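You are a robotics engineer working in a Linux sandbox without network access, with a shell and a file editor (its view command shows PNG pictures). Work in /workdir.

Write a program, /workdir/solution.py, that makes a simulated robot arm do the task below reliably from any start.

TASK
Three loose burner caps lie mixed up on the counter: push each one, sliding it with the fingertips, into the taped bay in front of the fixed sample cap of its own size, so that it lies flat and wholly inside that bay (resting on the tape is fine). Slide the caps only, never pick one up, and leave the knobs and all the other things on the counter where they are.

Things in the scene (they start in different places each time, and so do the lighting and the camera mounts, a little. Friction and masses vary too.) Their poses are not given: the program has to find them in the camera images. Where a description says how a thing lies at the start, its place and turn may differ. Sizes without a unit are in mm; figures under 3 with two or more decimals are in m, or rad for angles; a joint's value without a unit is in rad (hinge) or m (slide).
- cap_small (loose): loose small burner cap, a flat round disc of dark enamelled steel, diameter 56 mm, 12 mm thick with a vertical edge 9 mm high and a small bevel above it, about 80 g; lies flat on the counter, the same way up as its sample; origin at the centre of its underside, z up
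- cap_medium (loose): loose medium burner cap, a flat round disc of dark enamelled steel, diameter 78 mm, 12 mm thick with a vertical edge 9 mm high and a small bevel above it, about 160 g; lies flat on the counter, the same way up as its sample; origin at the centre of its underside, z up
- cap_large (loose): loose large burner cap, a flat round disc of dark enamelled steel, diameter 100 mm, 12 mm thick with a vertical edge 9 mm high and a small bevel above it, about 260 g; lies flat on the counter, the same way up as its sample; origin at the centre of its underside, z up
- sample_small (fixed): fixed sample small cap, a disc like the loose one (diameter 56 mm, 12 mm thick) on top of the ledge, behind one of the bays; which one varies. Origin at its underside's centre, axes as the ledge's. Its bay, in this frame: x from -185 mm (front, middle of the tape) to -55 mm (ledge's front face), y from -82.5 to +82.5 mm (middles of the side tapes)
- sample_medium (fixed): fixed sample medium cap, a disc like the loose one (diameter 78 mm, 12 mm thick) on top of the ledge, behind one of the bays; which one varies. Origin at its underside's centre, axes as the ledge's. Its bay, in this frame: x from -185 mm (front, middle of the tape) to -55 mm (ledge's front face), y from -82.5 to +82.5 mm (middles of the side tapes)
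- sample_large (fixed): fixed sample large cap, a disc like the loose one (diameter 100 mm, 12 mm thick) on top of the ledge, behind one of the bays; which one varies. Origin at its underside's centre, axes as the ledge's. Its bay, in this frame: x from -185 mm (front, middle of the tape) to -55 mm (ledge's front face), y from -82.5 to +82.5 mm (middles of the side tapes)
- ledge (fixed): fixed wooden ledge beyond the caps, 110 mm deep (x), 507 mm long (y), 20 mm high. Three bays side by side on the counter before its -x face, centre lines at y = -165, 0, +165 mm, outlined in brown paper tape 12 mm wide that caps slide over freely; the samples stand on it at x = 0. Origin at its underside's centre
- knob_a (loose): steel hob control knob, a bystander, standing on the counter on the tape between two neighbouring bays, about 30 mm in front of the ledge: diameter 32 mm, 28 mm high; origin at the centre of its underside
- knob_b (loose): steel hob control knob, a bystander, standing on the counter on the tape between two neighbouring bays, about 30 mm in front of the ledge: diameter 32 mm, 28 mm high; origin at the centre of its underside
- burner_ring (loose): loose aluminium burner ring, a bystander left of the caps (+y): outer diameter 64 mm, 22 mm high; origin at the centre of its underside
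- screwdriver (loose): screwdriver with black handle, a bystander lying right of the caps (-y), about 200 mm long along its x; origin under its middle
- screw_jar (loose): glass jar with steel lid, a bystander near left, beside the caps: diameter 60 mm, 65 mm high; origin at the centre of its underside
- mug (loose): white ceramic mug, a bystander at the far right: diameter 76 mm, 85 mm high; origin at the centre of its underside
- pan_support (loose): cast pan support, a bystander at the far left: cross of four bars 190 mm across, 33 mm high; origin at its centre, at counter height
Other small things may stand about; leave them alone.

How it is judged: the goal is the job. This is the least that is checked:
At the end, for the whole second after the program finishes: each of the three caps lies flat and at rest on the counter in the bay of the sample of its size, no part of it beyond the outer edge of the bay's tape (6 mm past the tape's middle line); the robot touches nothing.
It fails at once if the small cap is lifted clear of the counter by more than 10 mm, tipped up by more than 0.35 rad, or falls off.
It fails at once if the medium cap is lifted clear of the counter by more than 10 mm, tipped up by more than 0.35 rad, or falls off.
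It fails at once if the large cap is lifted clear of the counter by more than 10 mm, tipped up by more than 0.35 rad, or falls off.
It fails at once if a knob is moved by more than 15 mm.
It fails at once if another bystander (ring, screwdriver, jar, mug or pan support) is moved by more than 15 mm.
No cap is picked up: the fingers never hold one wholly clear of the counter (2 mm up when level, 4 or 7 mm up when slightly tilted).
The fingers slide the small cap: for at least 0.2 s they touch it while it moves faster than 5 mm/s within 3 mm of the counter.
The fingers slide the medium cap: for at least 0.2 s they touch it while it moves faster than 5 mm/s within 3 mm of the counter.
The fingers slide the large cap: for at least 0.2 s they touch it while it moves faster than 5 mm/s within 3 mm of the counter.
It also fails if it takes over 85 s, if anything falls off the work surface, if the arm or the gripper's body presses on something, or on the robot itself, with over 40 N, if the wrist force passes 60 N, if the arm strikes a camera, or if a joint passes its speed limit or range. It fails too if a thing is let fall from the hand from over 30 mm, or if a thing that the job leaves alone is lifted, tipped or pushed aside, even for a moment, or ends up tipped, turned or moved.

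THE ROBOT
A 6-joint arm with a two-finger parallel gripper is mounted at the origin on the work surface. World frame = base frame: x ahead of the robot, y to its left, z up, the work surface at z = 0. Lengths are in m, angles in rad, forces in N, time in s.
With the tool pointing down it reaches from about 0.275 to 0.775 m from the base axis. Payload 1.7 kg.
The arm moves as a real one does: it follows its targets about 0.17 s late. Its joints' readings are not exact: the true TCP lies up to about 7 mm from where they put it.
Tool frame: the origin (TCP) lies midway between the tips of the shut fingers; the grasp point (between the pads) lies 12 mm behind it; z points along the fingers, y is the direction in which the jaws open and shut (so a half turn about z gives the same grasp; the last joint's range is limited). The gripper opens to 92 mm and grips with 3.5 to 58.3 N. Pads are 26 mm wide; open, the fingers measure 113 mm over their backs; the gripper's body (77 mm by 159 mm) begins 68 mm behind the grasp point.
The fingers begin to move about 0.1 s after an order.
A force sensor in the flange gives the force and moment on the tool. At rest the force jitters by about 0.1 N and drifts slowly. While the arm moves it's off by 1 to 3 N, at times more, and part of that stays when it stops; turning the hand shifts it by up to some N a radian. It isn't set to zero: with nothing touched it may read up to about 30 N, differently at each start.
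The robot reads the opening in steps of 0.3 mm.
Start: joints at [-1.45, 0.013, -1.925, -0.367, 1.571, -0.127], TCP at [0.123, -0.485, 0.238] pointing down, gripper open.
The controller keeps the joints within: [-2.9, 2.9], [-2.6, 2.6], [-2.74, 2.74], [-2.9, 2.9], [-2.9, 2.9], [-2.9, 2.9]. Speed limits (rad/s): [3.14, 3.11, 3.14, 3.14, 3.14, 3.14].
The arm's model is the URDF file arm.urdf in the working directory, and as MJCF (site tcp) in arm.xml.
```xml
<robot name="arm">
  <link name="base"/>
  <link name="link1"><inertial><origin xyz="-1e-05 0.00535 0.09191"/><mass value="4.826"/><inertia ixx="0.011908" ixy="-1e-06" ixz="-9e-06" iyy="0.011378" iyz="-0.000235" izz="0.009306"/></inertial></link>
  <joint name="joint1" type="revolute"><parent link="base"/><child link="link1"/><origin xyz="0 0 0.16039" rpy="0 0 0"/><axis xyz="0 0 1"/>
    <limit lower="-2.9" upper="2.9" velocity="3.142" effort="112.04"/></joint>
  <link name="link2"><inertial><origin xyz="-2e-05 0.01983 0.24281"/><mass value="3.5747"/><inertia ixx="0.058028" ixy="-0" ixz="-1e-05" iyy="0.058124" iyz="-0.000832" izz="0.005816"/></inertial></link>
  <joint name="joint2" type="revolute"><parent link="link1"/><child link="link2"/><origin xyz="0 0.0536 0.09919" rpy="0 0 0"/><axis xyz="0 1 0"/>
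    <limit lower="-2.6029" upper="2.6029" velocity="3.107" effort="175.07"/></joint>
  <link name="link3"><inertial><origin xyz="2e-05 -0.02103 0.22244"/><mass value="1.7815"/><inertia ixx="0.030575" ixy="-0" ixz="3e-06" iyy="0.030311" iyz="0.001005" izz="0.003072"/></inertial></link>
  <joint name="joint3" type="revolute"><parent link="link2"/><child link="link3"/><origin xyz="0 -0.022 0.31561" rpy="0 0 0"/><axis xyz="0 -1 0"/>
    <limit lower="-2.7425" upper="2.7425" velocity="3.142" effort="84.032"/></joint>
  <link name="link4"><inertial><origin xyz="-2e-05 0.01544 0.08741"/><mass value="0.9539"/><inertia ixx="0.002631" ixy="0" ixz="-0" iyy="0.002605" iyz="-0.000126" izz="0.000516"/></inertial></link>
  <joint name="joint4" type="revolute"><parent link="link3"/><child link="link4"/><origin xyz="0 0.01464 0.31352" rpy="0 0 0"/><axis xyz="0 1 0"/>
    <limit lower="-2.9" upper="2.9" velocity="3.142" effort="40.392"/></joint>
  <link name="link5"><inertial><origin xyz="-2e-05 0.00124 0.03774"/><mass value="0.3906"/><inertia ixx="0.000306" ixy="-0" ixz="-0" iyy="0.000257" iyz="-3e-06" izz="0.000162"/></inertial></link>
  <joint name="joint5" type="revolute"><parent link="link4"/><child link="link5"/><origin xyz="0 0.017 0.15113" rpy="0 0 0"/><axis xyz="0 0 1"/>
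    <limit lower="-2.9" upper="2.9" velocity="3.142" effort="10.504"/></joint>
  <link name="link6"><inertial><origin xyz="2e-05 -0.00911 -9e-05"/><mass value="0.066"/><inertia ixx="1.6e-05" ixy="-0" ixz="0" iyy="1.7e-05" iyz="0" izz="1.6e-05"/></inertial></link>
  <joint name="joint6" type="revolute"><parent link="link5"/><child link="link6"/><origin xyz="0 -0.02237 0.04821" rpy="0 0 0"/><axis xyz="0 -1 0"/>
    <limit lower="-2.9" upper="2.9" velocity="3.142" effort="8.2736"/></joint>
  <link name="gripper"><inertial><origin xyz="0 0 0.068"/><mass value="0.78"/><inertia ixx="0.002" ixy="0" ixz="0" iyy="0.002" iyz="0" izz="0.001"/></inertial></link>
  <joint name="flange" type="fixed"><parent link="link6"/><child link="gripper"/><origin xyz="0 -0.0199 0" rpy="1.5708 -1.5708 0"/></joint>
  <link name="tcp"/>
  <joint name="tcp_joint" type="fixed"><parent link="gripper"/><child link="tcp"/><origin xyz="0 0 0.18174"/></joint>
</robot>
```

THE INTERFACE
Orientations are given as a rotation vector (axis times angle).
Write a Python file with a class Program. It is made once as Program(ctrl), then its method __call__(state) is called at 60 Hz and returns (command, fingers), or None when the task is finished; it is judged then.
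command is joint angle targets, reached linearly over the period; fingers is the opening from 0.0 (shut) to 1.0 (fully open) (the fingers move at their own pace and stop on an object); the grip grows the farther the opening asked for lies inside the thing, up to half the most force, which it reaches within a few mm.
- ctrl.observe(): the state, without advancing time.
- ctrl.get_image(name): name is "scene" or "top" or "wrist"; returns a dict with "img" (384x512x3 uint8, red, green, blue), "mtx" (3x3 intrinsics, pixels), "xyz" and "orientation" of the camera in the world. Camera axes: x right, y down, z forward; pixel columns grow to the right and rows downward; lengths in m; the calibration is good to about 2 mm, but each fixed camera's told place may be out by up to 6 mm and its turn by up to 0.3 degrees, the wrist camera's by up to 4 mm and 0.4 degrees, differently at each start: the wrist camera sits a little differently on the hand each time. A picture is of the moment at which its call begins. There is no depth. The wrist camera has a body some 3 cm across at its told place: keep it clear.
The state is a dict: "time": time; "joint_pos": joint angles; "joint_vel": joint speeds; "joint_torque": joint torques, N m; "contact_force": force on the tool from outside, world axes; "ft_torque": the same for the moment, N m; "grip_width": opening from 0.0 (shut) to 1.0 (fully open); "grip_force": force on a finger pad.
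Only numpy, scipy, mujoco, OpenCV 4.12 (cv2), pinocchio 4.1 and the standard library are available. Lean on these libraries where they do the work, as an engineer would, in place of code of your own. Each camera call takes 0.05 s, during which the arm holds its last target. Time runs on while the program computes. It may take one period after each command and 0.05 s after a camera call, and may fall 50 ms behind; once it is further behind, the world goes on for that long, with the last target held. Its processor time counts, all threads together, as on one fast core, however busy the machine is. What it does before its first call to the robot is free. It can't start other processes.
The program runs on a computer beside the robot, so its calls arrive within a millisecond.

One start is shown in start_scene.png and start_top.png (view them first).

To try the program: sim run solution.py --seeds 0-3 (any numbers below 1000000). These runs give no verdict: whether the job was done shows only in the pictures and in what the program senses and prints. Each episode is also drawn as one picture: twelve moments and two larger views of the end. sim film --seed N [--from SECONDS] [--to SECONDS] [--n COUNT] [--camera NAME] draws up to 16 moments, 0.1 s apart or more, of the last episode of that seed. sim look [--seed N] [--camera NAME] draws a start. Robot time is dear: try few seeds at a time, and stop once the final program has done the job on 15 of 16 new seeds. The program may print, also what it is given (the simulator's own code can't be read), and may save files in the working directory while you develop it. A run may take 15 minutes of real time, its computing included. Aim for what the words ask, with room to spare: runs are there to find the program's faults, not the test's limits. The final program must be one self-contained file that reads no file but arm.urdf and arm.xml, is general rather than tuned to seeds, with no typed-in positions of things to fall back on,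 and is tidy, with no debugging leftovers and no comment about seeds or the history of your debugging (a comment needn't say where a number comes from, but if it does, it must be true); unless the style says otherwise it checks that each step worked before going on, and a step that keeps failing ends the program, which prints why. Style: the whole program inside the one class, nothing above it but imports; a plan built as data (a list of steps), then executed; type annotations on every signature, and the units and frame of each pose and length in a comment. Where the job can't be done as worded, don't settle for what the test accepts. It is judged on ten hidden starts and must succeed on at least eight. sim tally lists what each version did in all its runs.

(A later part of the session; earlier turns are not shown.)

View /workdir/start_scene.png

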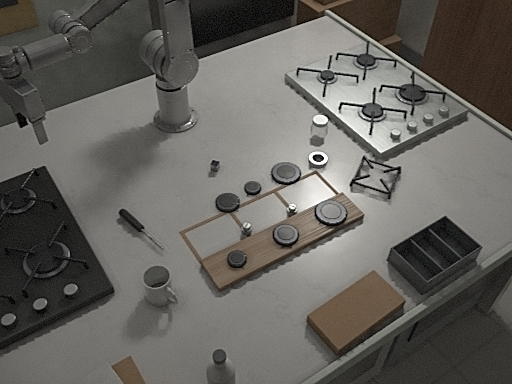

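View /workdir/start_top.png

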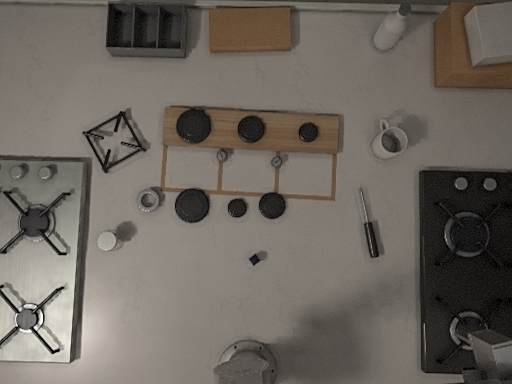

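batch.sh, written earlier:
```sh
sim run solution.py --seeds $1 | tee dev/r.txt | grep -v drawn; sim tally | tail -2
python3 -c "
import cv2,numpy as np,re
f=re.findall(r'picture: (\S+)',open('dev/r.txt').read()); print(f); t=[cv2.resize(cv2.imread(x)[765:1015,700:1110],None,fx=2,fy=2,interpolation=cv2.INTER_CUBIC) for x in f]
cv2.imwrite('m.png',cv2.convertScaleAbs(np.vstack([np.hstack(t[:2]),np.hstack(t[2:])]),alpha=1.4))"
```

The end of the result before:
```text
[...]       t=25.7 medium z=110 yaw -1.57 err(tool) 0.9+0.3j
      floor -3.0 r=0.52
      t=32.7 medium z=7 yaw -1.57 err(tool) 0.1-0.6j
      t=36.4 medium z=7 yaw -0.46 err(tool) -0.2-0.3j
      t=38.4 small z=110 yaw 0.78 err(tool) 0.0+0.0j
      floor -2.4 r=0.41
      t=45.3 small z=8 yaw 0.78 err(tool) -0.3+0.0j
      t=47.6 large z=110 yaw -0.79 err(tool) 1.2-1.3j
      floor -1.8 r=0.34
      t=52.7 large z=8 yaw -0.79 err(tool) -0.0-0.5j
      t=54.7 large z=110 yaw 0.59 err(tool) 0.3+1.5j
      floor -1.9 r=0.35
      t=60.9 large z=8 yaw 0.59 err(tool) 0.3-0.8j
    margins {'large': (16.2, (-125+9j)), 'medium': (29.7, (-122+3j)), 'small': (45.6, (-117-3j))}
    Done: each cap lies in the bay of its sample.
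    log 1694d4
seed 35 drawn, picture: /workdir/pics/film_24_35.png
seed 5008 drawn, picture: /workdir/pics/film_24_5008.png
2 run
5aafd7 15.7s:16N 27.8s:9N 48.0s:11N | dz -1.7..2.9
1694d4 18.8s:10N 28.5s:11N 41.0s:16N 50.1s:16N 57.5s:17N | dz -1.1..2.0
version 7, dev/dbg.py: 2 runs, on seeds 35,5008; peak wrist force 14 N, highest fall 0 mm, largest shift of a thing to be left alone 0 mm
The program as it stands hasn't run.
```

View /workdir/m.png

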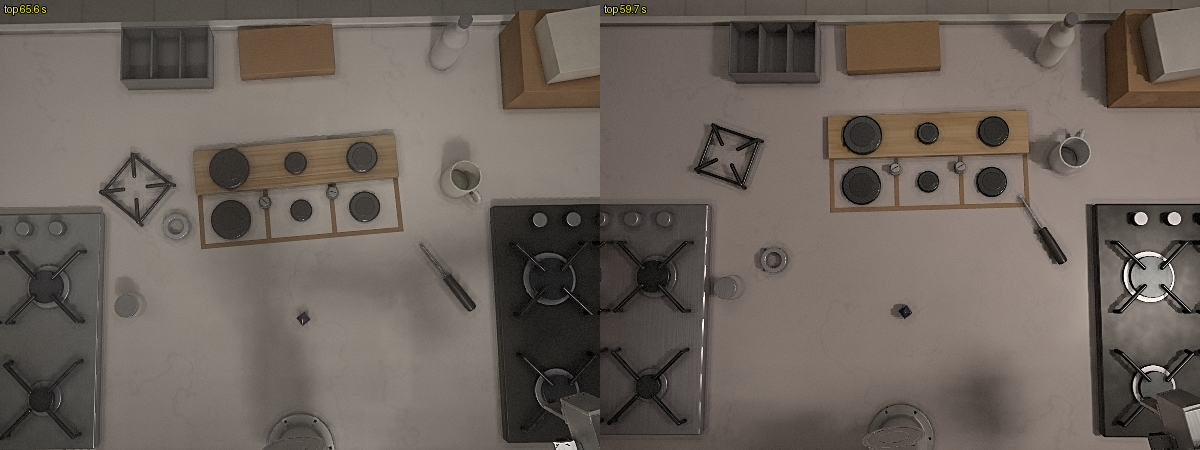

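```bash
cd /workdir; sed -n 1,240p solution.py; python3 - <<'E'
import ast,re
s=open('solution.py').read(); t=ast.parse(s)
print([type(n).__name__ for n in t.body])
for n in ast.walk(t):
    if isinstance(n,ast.Lambda): print('lambda',n.lineno)
    if isinstance(n,ast.FunctionDef):
        if n.returns is None or any(a.annotation is None and a.arg!='self' for a in n.args.args): print('unannotated',n.name)
        if len(re.findall(r'\b'+n.name+r'\b',s))<2: print('unused',n.name)
for c in set(re.findall(r'^    ([A-Z_]+) =',s,re.M)):
    if 'self.'+c not in s: print('unused',c)
print(re.findall(r'(?i).*(?:seed|debug).*',s), max(map(len,s.splitlines())))
E
```

```bash
cd /workdir; sed -n '385,450p;612,740p' solution.py
```

```text
import itertools
import math
import operator
from typing import Any, Iterator, NamedTuple, Optional

import cv2
import mujoco
import numpy as np
from scipy import ndimage, optimize, sparse
from scipy.sparse.csgraph import dijkstra
from scipy.spatial.transform import Rotation


class Program:
    """Pushes three burner caps into the bays of their samples.

    The top camera maps the counter, the wrist camera ties that map to the arm, and a graph search
    plans straight strokes that keep clear of everything else. The fingers push partly open, so
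    that a cap centres itself between their front edges.

    Lengths are in m, angles in rad, times in s, forces in N. A point in the plane is the complex
    number x + iy, seen from above, in one of these frames:
      map:   the world as the top camera tells it; heights are from the counter
      ledge: origin at the centre of the ledge, x from the bays towards the ledge
      arm:   the world as the joint readings tell it
      tool:  origin at the TCP, x towards the wrist camera, which is the direction of pushing
    A pose is (x, y, z, yaw) of the TCP in the arm frame, tool down; yaw is the heading of tool x.
    """

    class Failure(Exception):
        """A step did not work."""

    class Step(NamedTuple):
        action: str  # name of the method that carries the step out
        cap: str = ""
        yaw: float = 0.0  # the hand's heading; rad, arm frame
        target: complex = 0j  # where a push leaves the cap's centre; m, map frame

    class Shot(NamedTuple):
        image: np.ndarray  # rows x columns x RGB, float
        projection: np.ndarray  # 3x4, from m to pixels; map frame for the top camera, arm frame for the wrist's
        eye: np.ndarray  # the camera's place; m, same frame

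    class Lattice(NamedTuple):
        cells: np.ndarray  # places for a cap's centre; m, map frame
        cost: np.ndarray  # s to push the cap to each cell, risk included
        previous: np.ndarray  # each node's predecessor; the first len(cells) nodes are the cells

    Command = tuple[np.ndarray, float]  # joint targets in rad, finger opening from 0 to 1
    Motion = Iterator[Command]
    Places = dict[str, complex]  # centre of each cap; m, map frame
    Route = tuple[float, list[Step]]  # cost in s, infinite if there is no way, and the pushes

    # The things on the counter; m, positions in the ledge frame.
    RADIUS = {"large": 0.050, "medium": 0.039, "small": 0.028}  # largest first, as they are searched for
    RIM_HEIGHT = 0.009
    LEDGE_HEIGHT = 0.020
    LEDGE_FACE = -0.055
    LEDGE_HALF_LENGTH = 0.2535
    BAY_FRONT = -0.185
    BAY_PITCH = 0.165
    TAPE_HALF_WIDTH = 0.006
    KNOB_LINE = -0.085  # x about which the knobs stand on the dividing tapes
    MUG_RADIUS = 0.038
    MUG_HEIGHT = 0.085

    # The hand; m, tool frame.
    FULL_OPENING = 0.092
    FINGER_HALF_WIDTH = 0.013  # along x
    FINGER_THICKNESS = 0.009  # along y, without the pad
    PAD_THICKNESS = 0.003  # along y
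    BODY_RADIUS = 0.095
    STAND_OFF = 0.010  # gap between fingers and cap while the hand lands, swings or lifts
    CRADLE_ANGLE = 0.66  # rad from the line of the push to each finger, seen from the cap's centre
    MAX_TURN = 2.45  # rad from the arm's bearing; farther round, the wrist camera nears the forearm

    # The motion.
    PERIOD = 1 / 60  # s
    SETTLE_TIME = 0.3  # s
    LAST_START = 80.0  # s; nothing lengthy is begun later
    HOVER_HEIGHT = 0.110  # m, TCP in the arm frame; clears the mug
    PUSH_HEIGHT = 0.005  # m, fingertips above the counter
    SWING_HEIGHT = 0.010  # m, likewise; the hand dips a little when joints reverse
    REACH = (0.345, 0.75)  # m from the base axis, arm frame; nearer in, a lowered hand takes joint 3 to its limit
    TRAVEL_SPEED = 0.45  # m/s
    VERTICAL_SPEED = 0.23  # m/s
    PUSH_SPEED = 0.10  # m/s
    TOUCH_SPEED = 0.003  # m/s; the contact is stiff and the arm answers late
    TURN_SPEED = 2.1  # rad/s
    TOUCH_FORCE = 3.0  # N
    BUMP_FORCE = 15.0  # N
    ATTEMPTS = 3

    # The map and the planner; m, map frame.
    PIXEL = 0.002
    MAP_CORNER = 0.18 - 0.56j  # the map covers the counter ahead of the arm
    MAP_SHAPE = (360, 560)  # pixels along x and y
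    TAPE_BLUR = 0.020  # from a tape's middle line, as far as its colour is smeared
    LEDGE_SHADOW = 0.030  # as far as the ledge's shadow may reach
    CAP_SHADOW = 0.018  # as far as a cap's shadow may reach
    KNOB_EXTENT = 0.024  # as far as a knob may reach from where its line crosses the tape
    KNOB_SHADOW = 0.060  # as far as its shadow may reach from there
    CELL = 0.006
    MIN_CLEARANCE = 0.004
    MIN_BAY_MARGIN = 0.002  # from a cap to the outer edge of the tape
    PLACE_TOLERANCE = 0.007  # between where a cap should be and where it is seen
    STROKE_COST = 3.0  # s to bring the hand behind a cap
    AWKWARD_COST = 15.0  # s per cap, above which it may pay to move one cap aside first

    def __init__(self, ctrl: Any) -> None:
        cv2.setNumThreads(1)
        self.ctrl = ctrl
        self.model = mujoco.MjModel.from_xml_path("arm.xml")
        self.data = mujoco.MjData(self.model)
        self.grid = self.raster(self.MAP_CORNER, self.MAP_SHAPE)  # m, map frame

        self.state = ctrl.observe()
        self.joints = np.array(self.state["joint_pos"])  # rad, as last commanded
        self.home = self.measured_pose(0.0)  # m and rad, arm frame
        self.pose = self.home  # as last commanded
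        self.opening = 1.0
        self.engaged = ""  # the cap that the lowered fingers stand behind, if any
        self.floor: Optional[float] = None  # m, arm frame: TCP height at the last touch of the counter

        self.ledge_origin = 0j  # m, map frame
        self.ledge_axis = 1 + 0j  # the ledge's x axis in the map frame
        self.bay: dict[str, float] = {}  # centre line of each cap's bay; m, ledge frame
        self.caps: Program.Places = {}
        self.pushed: set[str] = set()
        self.free_space = np.zeros(self.MAP_SHAPE)  # m from each pixel to the nearest bystander or the ledge
        self.mug = 0j  # m, map frame; the only bystander as high as the gripper's body

        # A wrist sighting of the map point p, made at a given yaw, reads
        # map_gain * p + map_shift + camera_bias * exp(i * yaw) in the arm frame.
        self.sightings: list[tuple[complex, float, complex]] = []  # p in m, yaw in rad, reading in m
        self.registered = False
        self.map_gain = 1 + 0j
        self.map_shift = 0j  # m, arm frame
        self.camera_bias = 0j  # m, tool frame

        self.plan = [self.Step("map_counter"), self.Step("plan_sightings")]
        self.job = self.execute()

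    def __call__(self, state: dict[str, Any]) -> Optional[Command]:
        self.state = state
        return next(self.job, None)

    # ---------------------------------------------------------------- the plan and its steps

    def execute(self) -> Motion:
        """Carries out the steps in turn; after a failure it maps the counter again and plans anew."""
        failures: list[tuple[str, str]] = []
        while self.plan:
            step = self.plan.pop(0)
            try:
                # Steps that do not move the arm return None.
                yield from getattr(self, step.action)(step) or ()
            except self.Failure as failure:
                yield from self.lift()
                failures.append((step.action, step.cap))
                if failures.count(failures[-1]) >= self.ATTEMPTS or self.state["time"] > self.LAST_START:
                    print(f"Stopped at {step.action}: {failure}")
                    return
                print(f"Trying again after {step.action}: {failure}")
                resume = "plan_pushes" if self.registered else "plan_sightings"
                self.plan = [self.Step("withdraw"), self.Step("map_counter"), self.Step(resume)]
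        print("Done: each cap lies in the bay of its sample.")

    def map_counter(self, step: Step) -> None:
        """Finds the ledge, the caps and the outlines of everything else with the top camera."""
        shot = self.shoot("top", frames=4)
        self.find_ledge(shot)
        self.find_caps(shot)
        self.find_bystanders(shot)
        self.find_mug(shot)

    def plan_sightings(self, step: Step) -> None:
        """Plans a look at each cap from right to left, the first from two sides to expose the camera's bias."""
        self.sightings = []
        right, middle, left = self.right_to_left(self.caps)
        views = [(right, -1.1), (right, 1.1), (middle, 0.4), (left, -0.4)]  # rad from the cap's bearing
        self.plan += [self.Step("sight", cap, np.angle(self.caps[cap]) + turn) for cap, turn in views]
        self.plan += [self.Step("register"), self.Step("plan_pushes")]

    def sight(self, step: Step) -> Motion:
        """Measures a mapped cap with the wrist camera."""
        yield from self.hover(step.cap, step.yaw)
        self.sightings.append((self.caps[step.cap], step.yaw, self.read_wrist(step.cap)))

    def register(self, step: Step) -> None:
        """Fits the map-to-arm transform and the wrist camera's bias to the sightings."""
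        places, yaws, readings = (np.array(column) for column in zip(*self.sightings))
        design = np.column_stack([places, np.ones(len(places)), np.exp(1j * yaws)])
        prior = np.diag([0.1, 0.0, 0.1])  # holds the gain near 1 and the bias near 0 where the sightings say little
        fit = np.linalg.lstsq(np.vstack([design, prior]), np.append(readings - places, np.zeros(3)), rcond=None)[0]
        misfit = np.abs(design @ fit - (readings - places)).max()
        if misfit > self.PLACE_TOLERANCE:
            raise self.Failure(f"the top and wrist cameras disagree by {misfit * 1000:.0f} mm")
        self.map_gain, self.map_shift, self.camera_bias = 1 + fit[0], fit[1], fit[2]
        self.registered = True

    def plan_pushes(self, step: Step) -> None:
        """Plans the pushes for the caps that are not in their bays but have room there, and the final check."""
        loose = [cap for cap in self.RADIUS if not self.is_placed(cap)]
        blocked = [cap for cap in loose if np.isinf(self.goal_cost(cap, self.grid, {})).all()]
        todo = [cap for cap in loose if cap not in blocked]
        cost, pushes = self.best_order(self.caps, todo, math.inf)
        if cost > self.AWKWARD_COST * len(todo):
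            for cap in todo:
                parking_cost, parking = self.park(cap, todo)
                if parking_cost < cost:
                    rest_cost, rest = self.best_order({**self.caps, cap: parking[-1].target}, todo, cost - parking_cost)
                    if parking_cost + rest_cost < cost:
                        cost, pushes = parking_cost + rest_cost, parking + rest
        if blocked and not pushes:
            raise self.Failure(f"a bystander leaves the {blocked[0]} cap no room in its bay")
        if math.isinf(cost):
            raise self.Failure("the caps cannot reach their bays without touching something else")
        self.plan += pushes + [self.Step("verify")]

    def push(self, step: Step) -> Motion:
        """Slides a cap along a straight line to the step's target and checks that it got there."""
        cap, yaw = step.cap, step.yaw
        if self.state["time"] > self.LAST_START:
            raise self.Failure("no time is left for another push")
        swing = self.swing_path(cap, yaw)
        if swing is None:
            yield from self.land(cap, yaw)
        else:
            yield from self.glide(swing, self.PUSH_SPEED, 0.4, guarded=True)
        yield from self.move(self.at_height(self.floor + self.PUSH_HEIGHT), self.PUSH_SPEED, 0.05)
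        yield from self.settle()
        seated = self.pose_behind(cap, step.target, yaw, 0.0, self.floor + self.PUSH_HEIGHT)
        yield from self.move(seated, self.PUSH_SPEED, 0.4, guarded=True)
        yield from self.settle()
        self.pushed.add(cap)
        released = self.pose_behind(cap, step.target, yaw, self.STAND_OFF, self.floor + self.SWING_HEIGHT)
        yield from self.move(released, self.PUSH_SPEED, 0.2)
        yield from self.settle()
        self.confirm(cap, step.target)
['Import', 'Import', 'Import', 'ImportFrom', 'Import', 'Import', 'Import', 'ImportFrom', 'ImportFrom', 'ImportFrom', 'ClassDef']
unused __init__
unused __call__
[] 120
```

```text
            raise self.Failure("the three samples are not seen in a row on the ledge")

    def find_caps(self, shot: Shot) -> None:
        before_ledge = self.to_ledge(self.grid).real < self.LEDGE_FACE
        self.caps = self.locate_all(shot, 0.0, before_ledge & self.in_reach(self.grid))

    def without_tape(self, shot: Shot, to_tape: np.ndarray, to_cap: np.ndarray) -> np.ndarray:
        """The map's log brightness with the tape cancelled by its colour; each pixel's distances are in m."""
        brightness = self.sample(shot, cv2.cvtColor(shot.image, cv2.COLOR_RGB2GRAY), self.grid, self.RIM_HEIGHT)
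        brown = self.sample(shot, self.brownness(shot), self.grid, self.RIM_HEIGHT)
        # The camera blurs colour more than brightness, so the fit mixes several blurs of the colour.
        blurs = np.stack([brown] + [cv2.GaussianBlur(brown, (0, 0), sigma) for sigma in (1.5, 3.0)], axis=-1)
        front_half = self.to_ledge(self.grid).real < (self.BAY_FRONT + self.LEDGE_FACE) / 2
        bare = (to_tape < self.TAPE_BLUR) & (to_cap > self.CAP_SHADOW) & front_half
        design = np.concatenate([slope[bare] for slope in np.gradient(blurs, axis=(0, 1))])
        wanted = np.concatenate([slope[bare] for slope in np.gradient(brightness)])

        def misfit(mix: np.ndarray) -> np.ndarray:
            return design @ mix - wanted

        tape = blurs @ optimize.least_squares(misfit, np.zeros(3), loss="soft_l1").x
        near_tape = cv2.GaussianBlur(np.float32(to_tape < 1.3 * self.TAPE_BLUR), (0, 0), 2)
        return np.log(np.maximum(np.nan_to_num(brightness - tape * near_tape), 0) + 10)

    def find_bystanders(self, shot: Shot) -> None:
        """Takes every outline that is not tape or a cap for a bystander, sharp shadows included."""
        local = self.to_ledge(self.grid)
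        x, y = local.real, np.abs(local.imag)  # m, ledge frame, folded about the middle bay
        to_side_tape = np.abs(np.abs(y - self.BAY_PITCH) - self.BAY_PITCH / 2)
        to_front_tape = np.hypot(x - self.BAY_FRONT, np.maximum(y - 1.5 * self.BAY_PITCH, 0))
        to_tape = np.where((x > self.BAY_FRONT) & (x < 0), np.minimum(to_side_tape, to_front_tape), to_front_tape)
        to_ledge = np.hypot(np.maximum(np.abs(x) + self.LEDGE_FACE, 0), np.maximum(y - self.LEDGE_HALF_LENGTH, 0))
        to_knob = np.hypot(x - self.KNOB_LINE, y - self.BAY_PITCH / 2)
        to_cap = np.min([np.abs(self.grid - place) - self.RADIUS[cap] for cap, place in self.caps.items()], axis=0)

        view = cv2.GaussianBlur(self.without_tape(shot, to_tape, to_cap), (0, 0), 0.8)
        gain = np.where(to_tape < self.TAPE_BLUR, 700, 1000)  # Canny needs integers; traces of tape count less
        along_x, along_y = (np.int16(slope * gain) for slope in np.gradient(view))
        edges = cv2.Canny(along_y, along_x, 26, 45, L2gradient=True) > 0
        in_ledge_shadow = (to_ledge < self.LEDGE_SHADOW) & (y < self.LEDGE_HALF_LENGTH) & (to_knob > self.KNOB_EXTENT)
        edges &= ~in_ledge_shadow & (to_cap > 3 * self.PIXEL)
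        # An outline that stays close to a cap is that cap's shadow; a very short one is noise.
        labels, count = ndimage.label(ndimage.binary_dilation(edges), np.ones((3, 3)))
        beyond_shadow = np.bincount(labels[edges & (to_cap > self.CAP_SHADOW)], minlength=count + 1)
        edges &= beyond_shadow[labels] >= 6
        solid = cv2.morphologyEx(np.uint8(edges), cv2.MORPH_CLOSE, self.kernel(9 * self.PIXEL))
        # A patch that stays close to a knob's place is that knob and its shadow; the shadow is cut off.
        labels, _ = ndimage.label(solid, np.ones((3, 3)))
        solid &= (to_knob < self.KNOB_EXTENT) | np.isin(labels, labels[to_knob > self.KNOB_SHADOW])
        to_solid = self.PIXEL * cv2.distanceTransform(1 - solid, cv2.DIST_L2, cv2.DIST_MASK_PRECISE)
        self.free_space = np.minimum(to_solid, to_ledge)

    def find_mug(self, shot: Shot) -> None:
        """Finds the mug, on the right, by its shaded inside."""
        view = self.sample(shot, self.log_red(shot), self.grid, self.MUG_HEIGHT)
        local = self.to_ledge(self.grid)
        beside_ledge = local.imag < -self.LEDGE_HALF_LENGTH
        before_ledge = (local.imag < 0) & (local.real < self.LEDGE_FACE - self.MUG_RADIUS)
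        allowed = beside_ledge | before_ledge
        for cap, place in self.caps.items():
            allowed &= np.abs(self.grid - place) > self.RADIUS[cap] + self.MUG_RADIUS
        self.mug = self.grid.flat[np.argmax(self.disc_score(view, 0.9 * self.MUG_RADIUS) * allowed)]

    def read_wrist(self, cap: str) -> complex:
        """The centre of the cap ahead of the fingers, as the wrist camera tells it; m, arm frame."""
        shot = self.shoot("wrist")

    def forward(self, joints: np.ndarray) -> tuple[np.ndarray, np.ndarray]:
        """The TCP's position in m and its rotation matrix, arm frame."""
        self.data.qpos[:] = joints
        mujoco.mj_kinematics(self.model, self.data)
        return self.data.site("tcp").xpos.copy(), self.data.site("tcp").xmat.reshape(3, 3).copy()

    def measured_pose(self, near_yaw: float) -> np.ndarray:
        """The pose by the joint readings, its yaw within half a turn of near_yaw; m and rad, arm frame."""
        position, rotation = self.forward(self.state["joint_pos"])
        return np.append(position, near_yaw + math.remainder(math.atan2(*rotation[1::-1, 0]) - near_yaw, math.tau))

    def command(self, pose: np.ndarray) -> Command:
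        """The command for a pose (m and rad, arm frame) close to the last one."""
        cos, sin = math.cos(pose[3]), math.sin(pose[3])
        wanted = np.array([[cos, sin, 0], [sin, -cos, 0], [0, 0, -1]])
        jacobian = np.zeros((6, 6))
        for _ in range(2):
            position, rotation = self.forward(self.joints)
            mujoco.mj_comPos(self.model, self.data)
            mujoco.mj_jacSite(self.model, self.data, jacobian[:3], jacobian[3:], self.model.site("tcp").id)
            error = np.append(pose[:3] - position, Rotation.from_matrix(wanted @ rotation.T).as_rotvec())
            self.joints = self.joints + np.linalg.solve(jacobian, error)
        self.pose = pose
        return self.joints, self.opening

    def settle(self) -> Motion:
        """Lets the arm catch up with its target."""
        for _ in range(round(self.SETTLE_TIME / self.PERIOD)):
            yield self.joints, self.opening

    def force(self) -> np.ndarray:
        """The wrist's reading, offset included; N, arm frame."""
        return np.array(self.state["contact_force"])

    def glide(self, path: np.ndarray, speed: float, ramp: float, guarded: bool = False) -> Motion:
        """Follows evenly spaced poses (m and rad, arm frame) at up to speed in m/s, reached in ramp s."""
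        turns = path[:, 3] - np.arctan2(path[:, 1], path[:, 0])
        cruise = max(np.linalg.norm(np.diff(path[:, :3], axis=0), axis=1).sum() / speed,
                     np.abs(np.diff(turns)).sum() / self.TURN_SPEED, self.PERIOD)
        balanced = math.sqrt(cruise * ramp)  # a short move never reaches full speed
        boxes = (np.ones(math.ceil(span / self.PERIOD)) for span in (max(cruise, balanced), min(ramp, balanced)))
        trapezoid = np.convolve(*boxes)
        unloaded = self.force()
        for progress in np.cumsum(trapezoid) / trapezoid.sum():
            # The sensor's offset turns with the hand, so only the vertical force tells during a turn.
            load = (self.force() - unloaded) * ((1, 1, 1) if np.ptp(path[:, 3]) == 0 else (0, 0, 1))
            if guarded and np.linalg.norm(load) > self.BUMP_FORCE:
                yield from self.move(self.measured_pose(self.pose[3]), 2 * self.PUSH_SPEED, 0.05)
                raise self.Failure("the hand met something unexpected")
            yield self.command(np.array([np.interp(progress, np.linspace(0, 1, len(path)), axis) for axis in path.T]))

    def move(self, pose: np.ndarray, speed: float, ramp: float, guarded: bool = False) -> Motion:
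        """Goes straight to a pose (m and rad, arm frame) at up to speed in m/s, reached in ramp s."""
        yield from self.glide(np.array([self.pose, pose]), speed, ramp, guarded)

    def at_height(self, height: float) -> np.ndarray:
        """The present pose at another height; m, arm frame."""
        return np.array([*self.pose[:2], height, self.pose[3]])

    def pose_behind(self, cap: str, place: complex, yaw: float, gap: float, height: float) -> np.ndarray:
        """The pose gap m short of touching a cap at place (m, map frame); yaw and height in the arm frame."""
        tcp = self.to_arm(place) - (self.seat(cap) + gap) * np.exp(1j * yaw)
        return np.array([tcp.real, tcp.imag, height, yaw])

    def lift(self) -> Motion:
        self.engaged = ""
        if self.pose[2] < self.HOVER_HEIGHT and not math.isclose(self.pose[2], self.HOVER_HEIGHT):
            yield from self.move(self.at_height(self.HOVER_HEIGHT), self.VERTICAL_SPEED, 0.2)

    def travel(self, pose: np.ndarray) -> Motion:
        """Lifts the hand and takes it on an arc round the base to a pose; m and rad, arm frame."""
        yield from self.lift()
        ends = [[math.hypot(x, y), math.atan2(y, x), z, yaw] for x, y, z, yaw in (self.pose, pose)]
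        distance, bearing, height, yaw = np.linspace(*ends, 100).T
        path = np.column_stack([distance * np.cos(bearing), distance * np.sin(bearing), height, yaw])
        yield from self.glide(path, self.TRAVEL_SPEED, 0.3)

    def hover(self, cap: str, yaw: float) -> Motion:
        """Holds the hand above its landing place behind a cap, fingers set for it; yaw in rad, arm frame."""
        yield from self.lift()
        self.opening = 2 * (self.half_gap(cap) - self.PAD_THICKNESS) / self.FULL_OPENING
        yield from self.travel(self.pose_behind(cap, self.caps[cap], yaw, self.STAND_OFF, self.HOVER_HEIGHT))
        yield from self.settle()

    def swing_path(self, cap: str, yaw: float) -> Optional[np.ndarray]:
        """Poses that take the lowered hand round a cap to a new yaw (rad, arm frame); None if that is not clear."""
        if self.engaged != cap:
            return None
        place, yaws = self.caps[cap], np.linspace(self.pose[3], yaw, 60)
        room = self.hand_clearance(cap, np.array(place), np.exp(1j * yaws), self.space_for(cap, self.caps))
        if room.min() < 3 * self.MIN_CLEARANCE:
            return None
        path = np.array([self.pose_behind(cap, place, angle, self.STAND_OFF, self.pose[2]) for angle in yaws])
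        return path + np.linspace(self.pose - path[0], 0, len(path))

    def land(self, cap: str, yaw: float) -> Motion:
        """Brings the fingertips down on the counter behind a cap, which tells its height; yaw in rad, arm frame."""
        yield from self.hover(cap, yaw)
        self.confirm(cap, self.caps[cap])
        floor, doubt = (0.0, 0.010) if self.floor is None else (self.floor, 0.0035)  # m, arm frame
        self.floor = None
        above = self.pose_behind(cap, self.caps[cap], yaw, self.STAND_OFF, floor + doubt)
        yield from self.move(above, self.VERTICAL_SPEED, 0.5, guarded=True)
        yield from self.settle()
        unloaded = self.force()[2]
        while self.force()[2] - unloaded < self.TOUCH_FORCE:
            if self.pose[2] < floor - 1.5 * doubt:
                raise self.Failure("the counter is not felt under the fingers")
            yield self.command(self.at_height(self.pose[2] - self.TOUCH_SPEED * self.PERIOD))
        height = self.measured_pose(yaw)[2]
        if height > floor + doubt:
            raise self.Failure("the fingers met something above the counter")
        self.floor, self.engaged = height, cap
```

```bash
cd /workdir; python3 - <<'E'
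s=open('solution.py').read()
a='''        return np.append(position, near_yaw + math.remainder(math.atan2(*rotation[1::-1, 0]) - near_yaw, math.tau))
'''
assert a in s
s=s.replace(a,'''        yaw = math.atan2(rotation[1, 0], rotation[0, 0])
        return np.append(position, near_yaw + math.remainder(yaw - near_yaw, math.tau))
''')
open('solution.py','w').write(s)
E
md5sum solution.py; sh dev/batch.sh 7000-7003
```

View /workdir/m.png

```text
f6bfabe5098ae6638006bb08b350b1df  solution.py
seed 7000: ran (43.22 s, 3.17 s of it while the program computed)
  peaks (forces smoothed over 0.04 s; joint_speed as a share of its limit): {'wrist_N': 12.26, 'joint_speed': 0.67}
  printed:
    Done: each cap lies in the bay of its sample.
seed 7001: ran (51.13 s, 2.74 s of it while the program computed)
  peaks (forces smoothed over 0.04 s; joint_speed as a share of its limit): {'wrist_N': 11.58, 'joint_speed': 0.66}
  printed:
    Done: each cap lies in the bay of its sample.
seed 7002: ran (53.57 s, 5.52 s of it while the program computed)
  peaks (forces smoothed over 0.04 s; joint_speed as a share of its limit): {'wrist_N': 12.7, 'joint_speed': 0.66}
  printed:
    Done: each cap lies in the bay of its sample.
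seed 7003: ran (59.03 s, 4.48 s of it while the program computed)
  peaks (forces smoothed over 0.04 s; joint_speed as a share of its limit): {'wrist_N': 12.75, 'joint_speed': 0.66}
  printed:
    Done: each cap lies in the bay of its sample.
4 run
version 7, dev/dbg.py: 2 runs, on seeds 35,5008; peak wrist force 14 N, highest fall 0 mm, largest shift of a thing to be left alone 0 mm
version 8, solution.py as it stands: 4 runs, on seeds 7000-7003; peak wrist force 13 N, highest fall 0 mm, largest shift of a thing to be left alone 0 mm
['/workdir/pics/film_28_7000.png', '/workdir/pics/film_28_7001.png', '/workdir/pics/film_28_7002.png', '/workdir/pics/film_28_7003.png']
```

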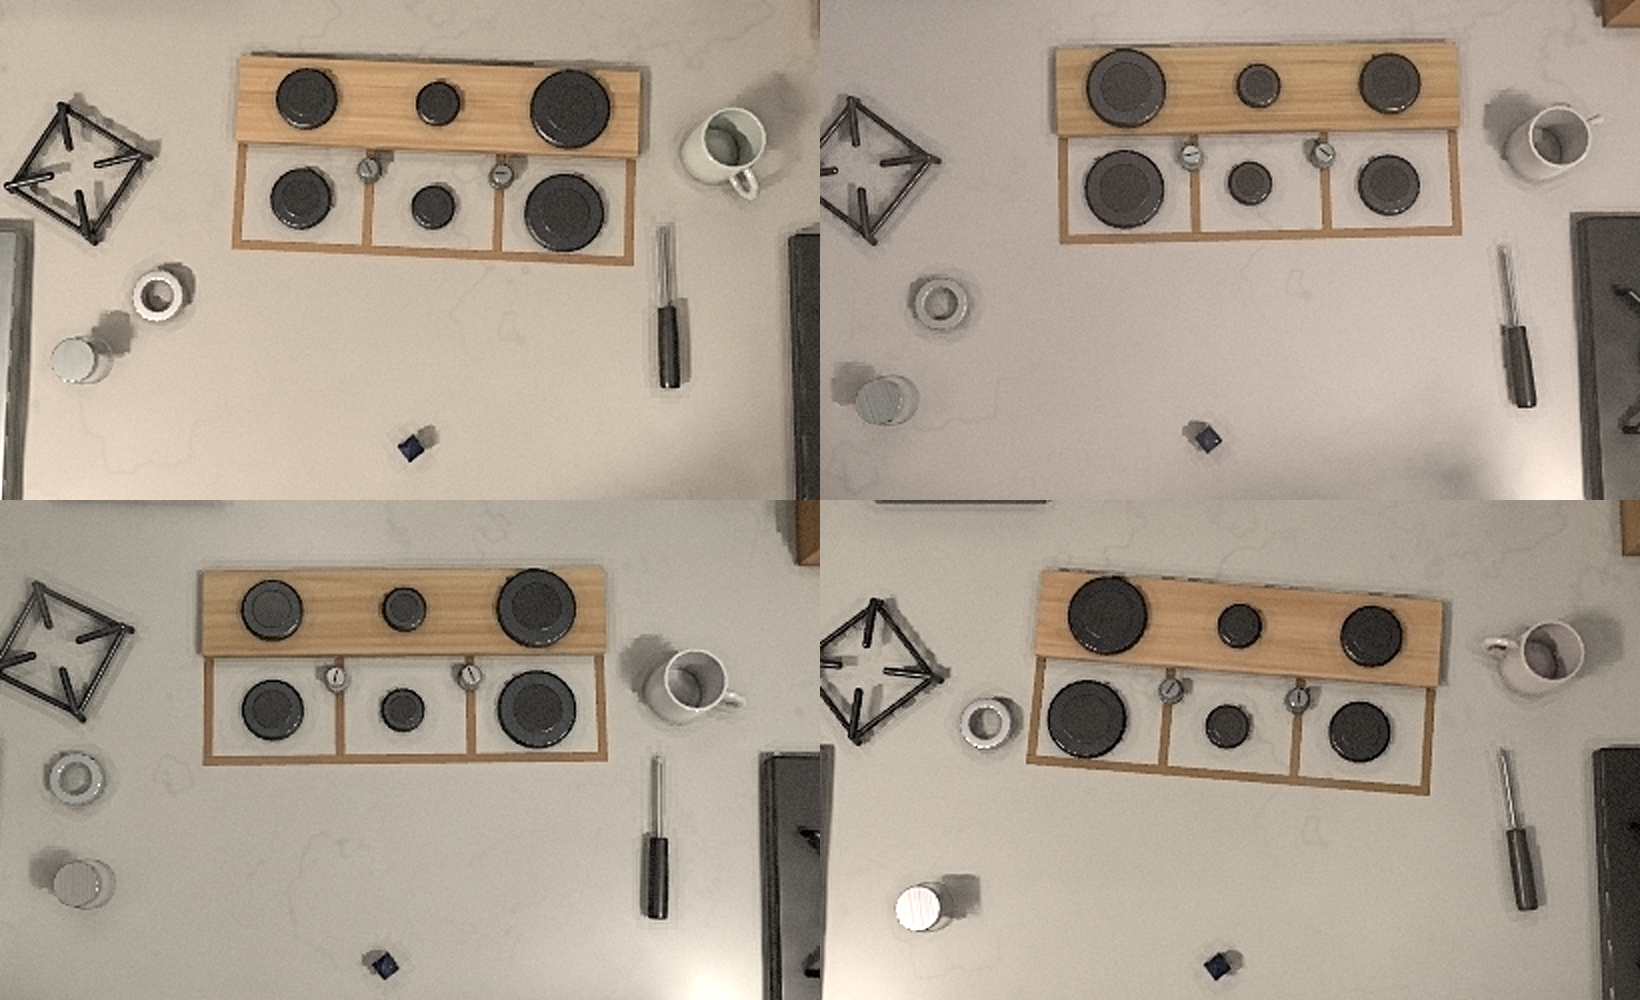

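```bash
cd /workdir; sh dev/batch.sh 7004-7007
```

View /workdir/m.png

```text
seed 7004: ran (50.24 s, 3.08 s of it while the program computed)
  peaks (forces smoothed over 0.04 s; joint_speed as a share of its limit): {'wrist_N': 11.72, 'joint_speed': 0.66}
  printed:
    Done: each cap lies in the bay of its sample.
seed 7005: ran (63.08 s, 10.23 s of it while the program computed)
  peaks (forces smoothed over 0.04 s; joint_speed as a share of its limit): {'wrist_N': 12.53, 'joint_speed': 0.66}
  printed:
    Done: each cap lies in the bay of its sample.
seed 7006: ran (59.65 s, 6.28 s of it while the program computed)
  peaks (forces smoothed over 0.04 s; joint_speed as a share of its limit): {'wrist_N': 13.66, 'joint_speed': 0.67}
  printed:
    Done: each cap lies in the bay of its sample.
seed 7007: ran (60.43 s, 6.31 s of it while the program computed)
  peaks (forces smoothed over 0.04 s; joint_speed as a share of its limit): {'wrist_N': 14.11, 'joint_speed': 0.65}
  printed:
    Done: each cap lies in the bay of its sample.
4 run
version 7, dev/dbg.py: 2 runs, on seeds 35,5008; peak wrist force 14 N, highest fall 0 mm, largest shift of a thing to be left alone 0 mm
version 8, solution.py as it stands: 8 runs, on seeds 7000-7007; peak wrist force 14 N, highest fall 0 mm, largest shift of a thing to be left alone 0 mm
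['/workdir/pics/film_32_7004.png', '/workdir/pics/film_32_7005.png', '/workdir/pics/film_32_7006.png', '/workdir/pics/film_32_7007.png']
```

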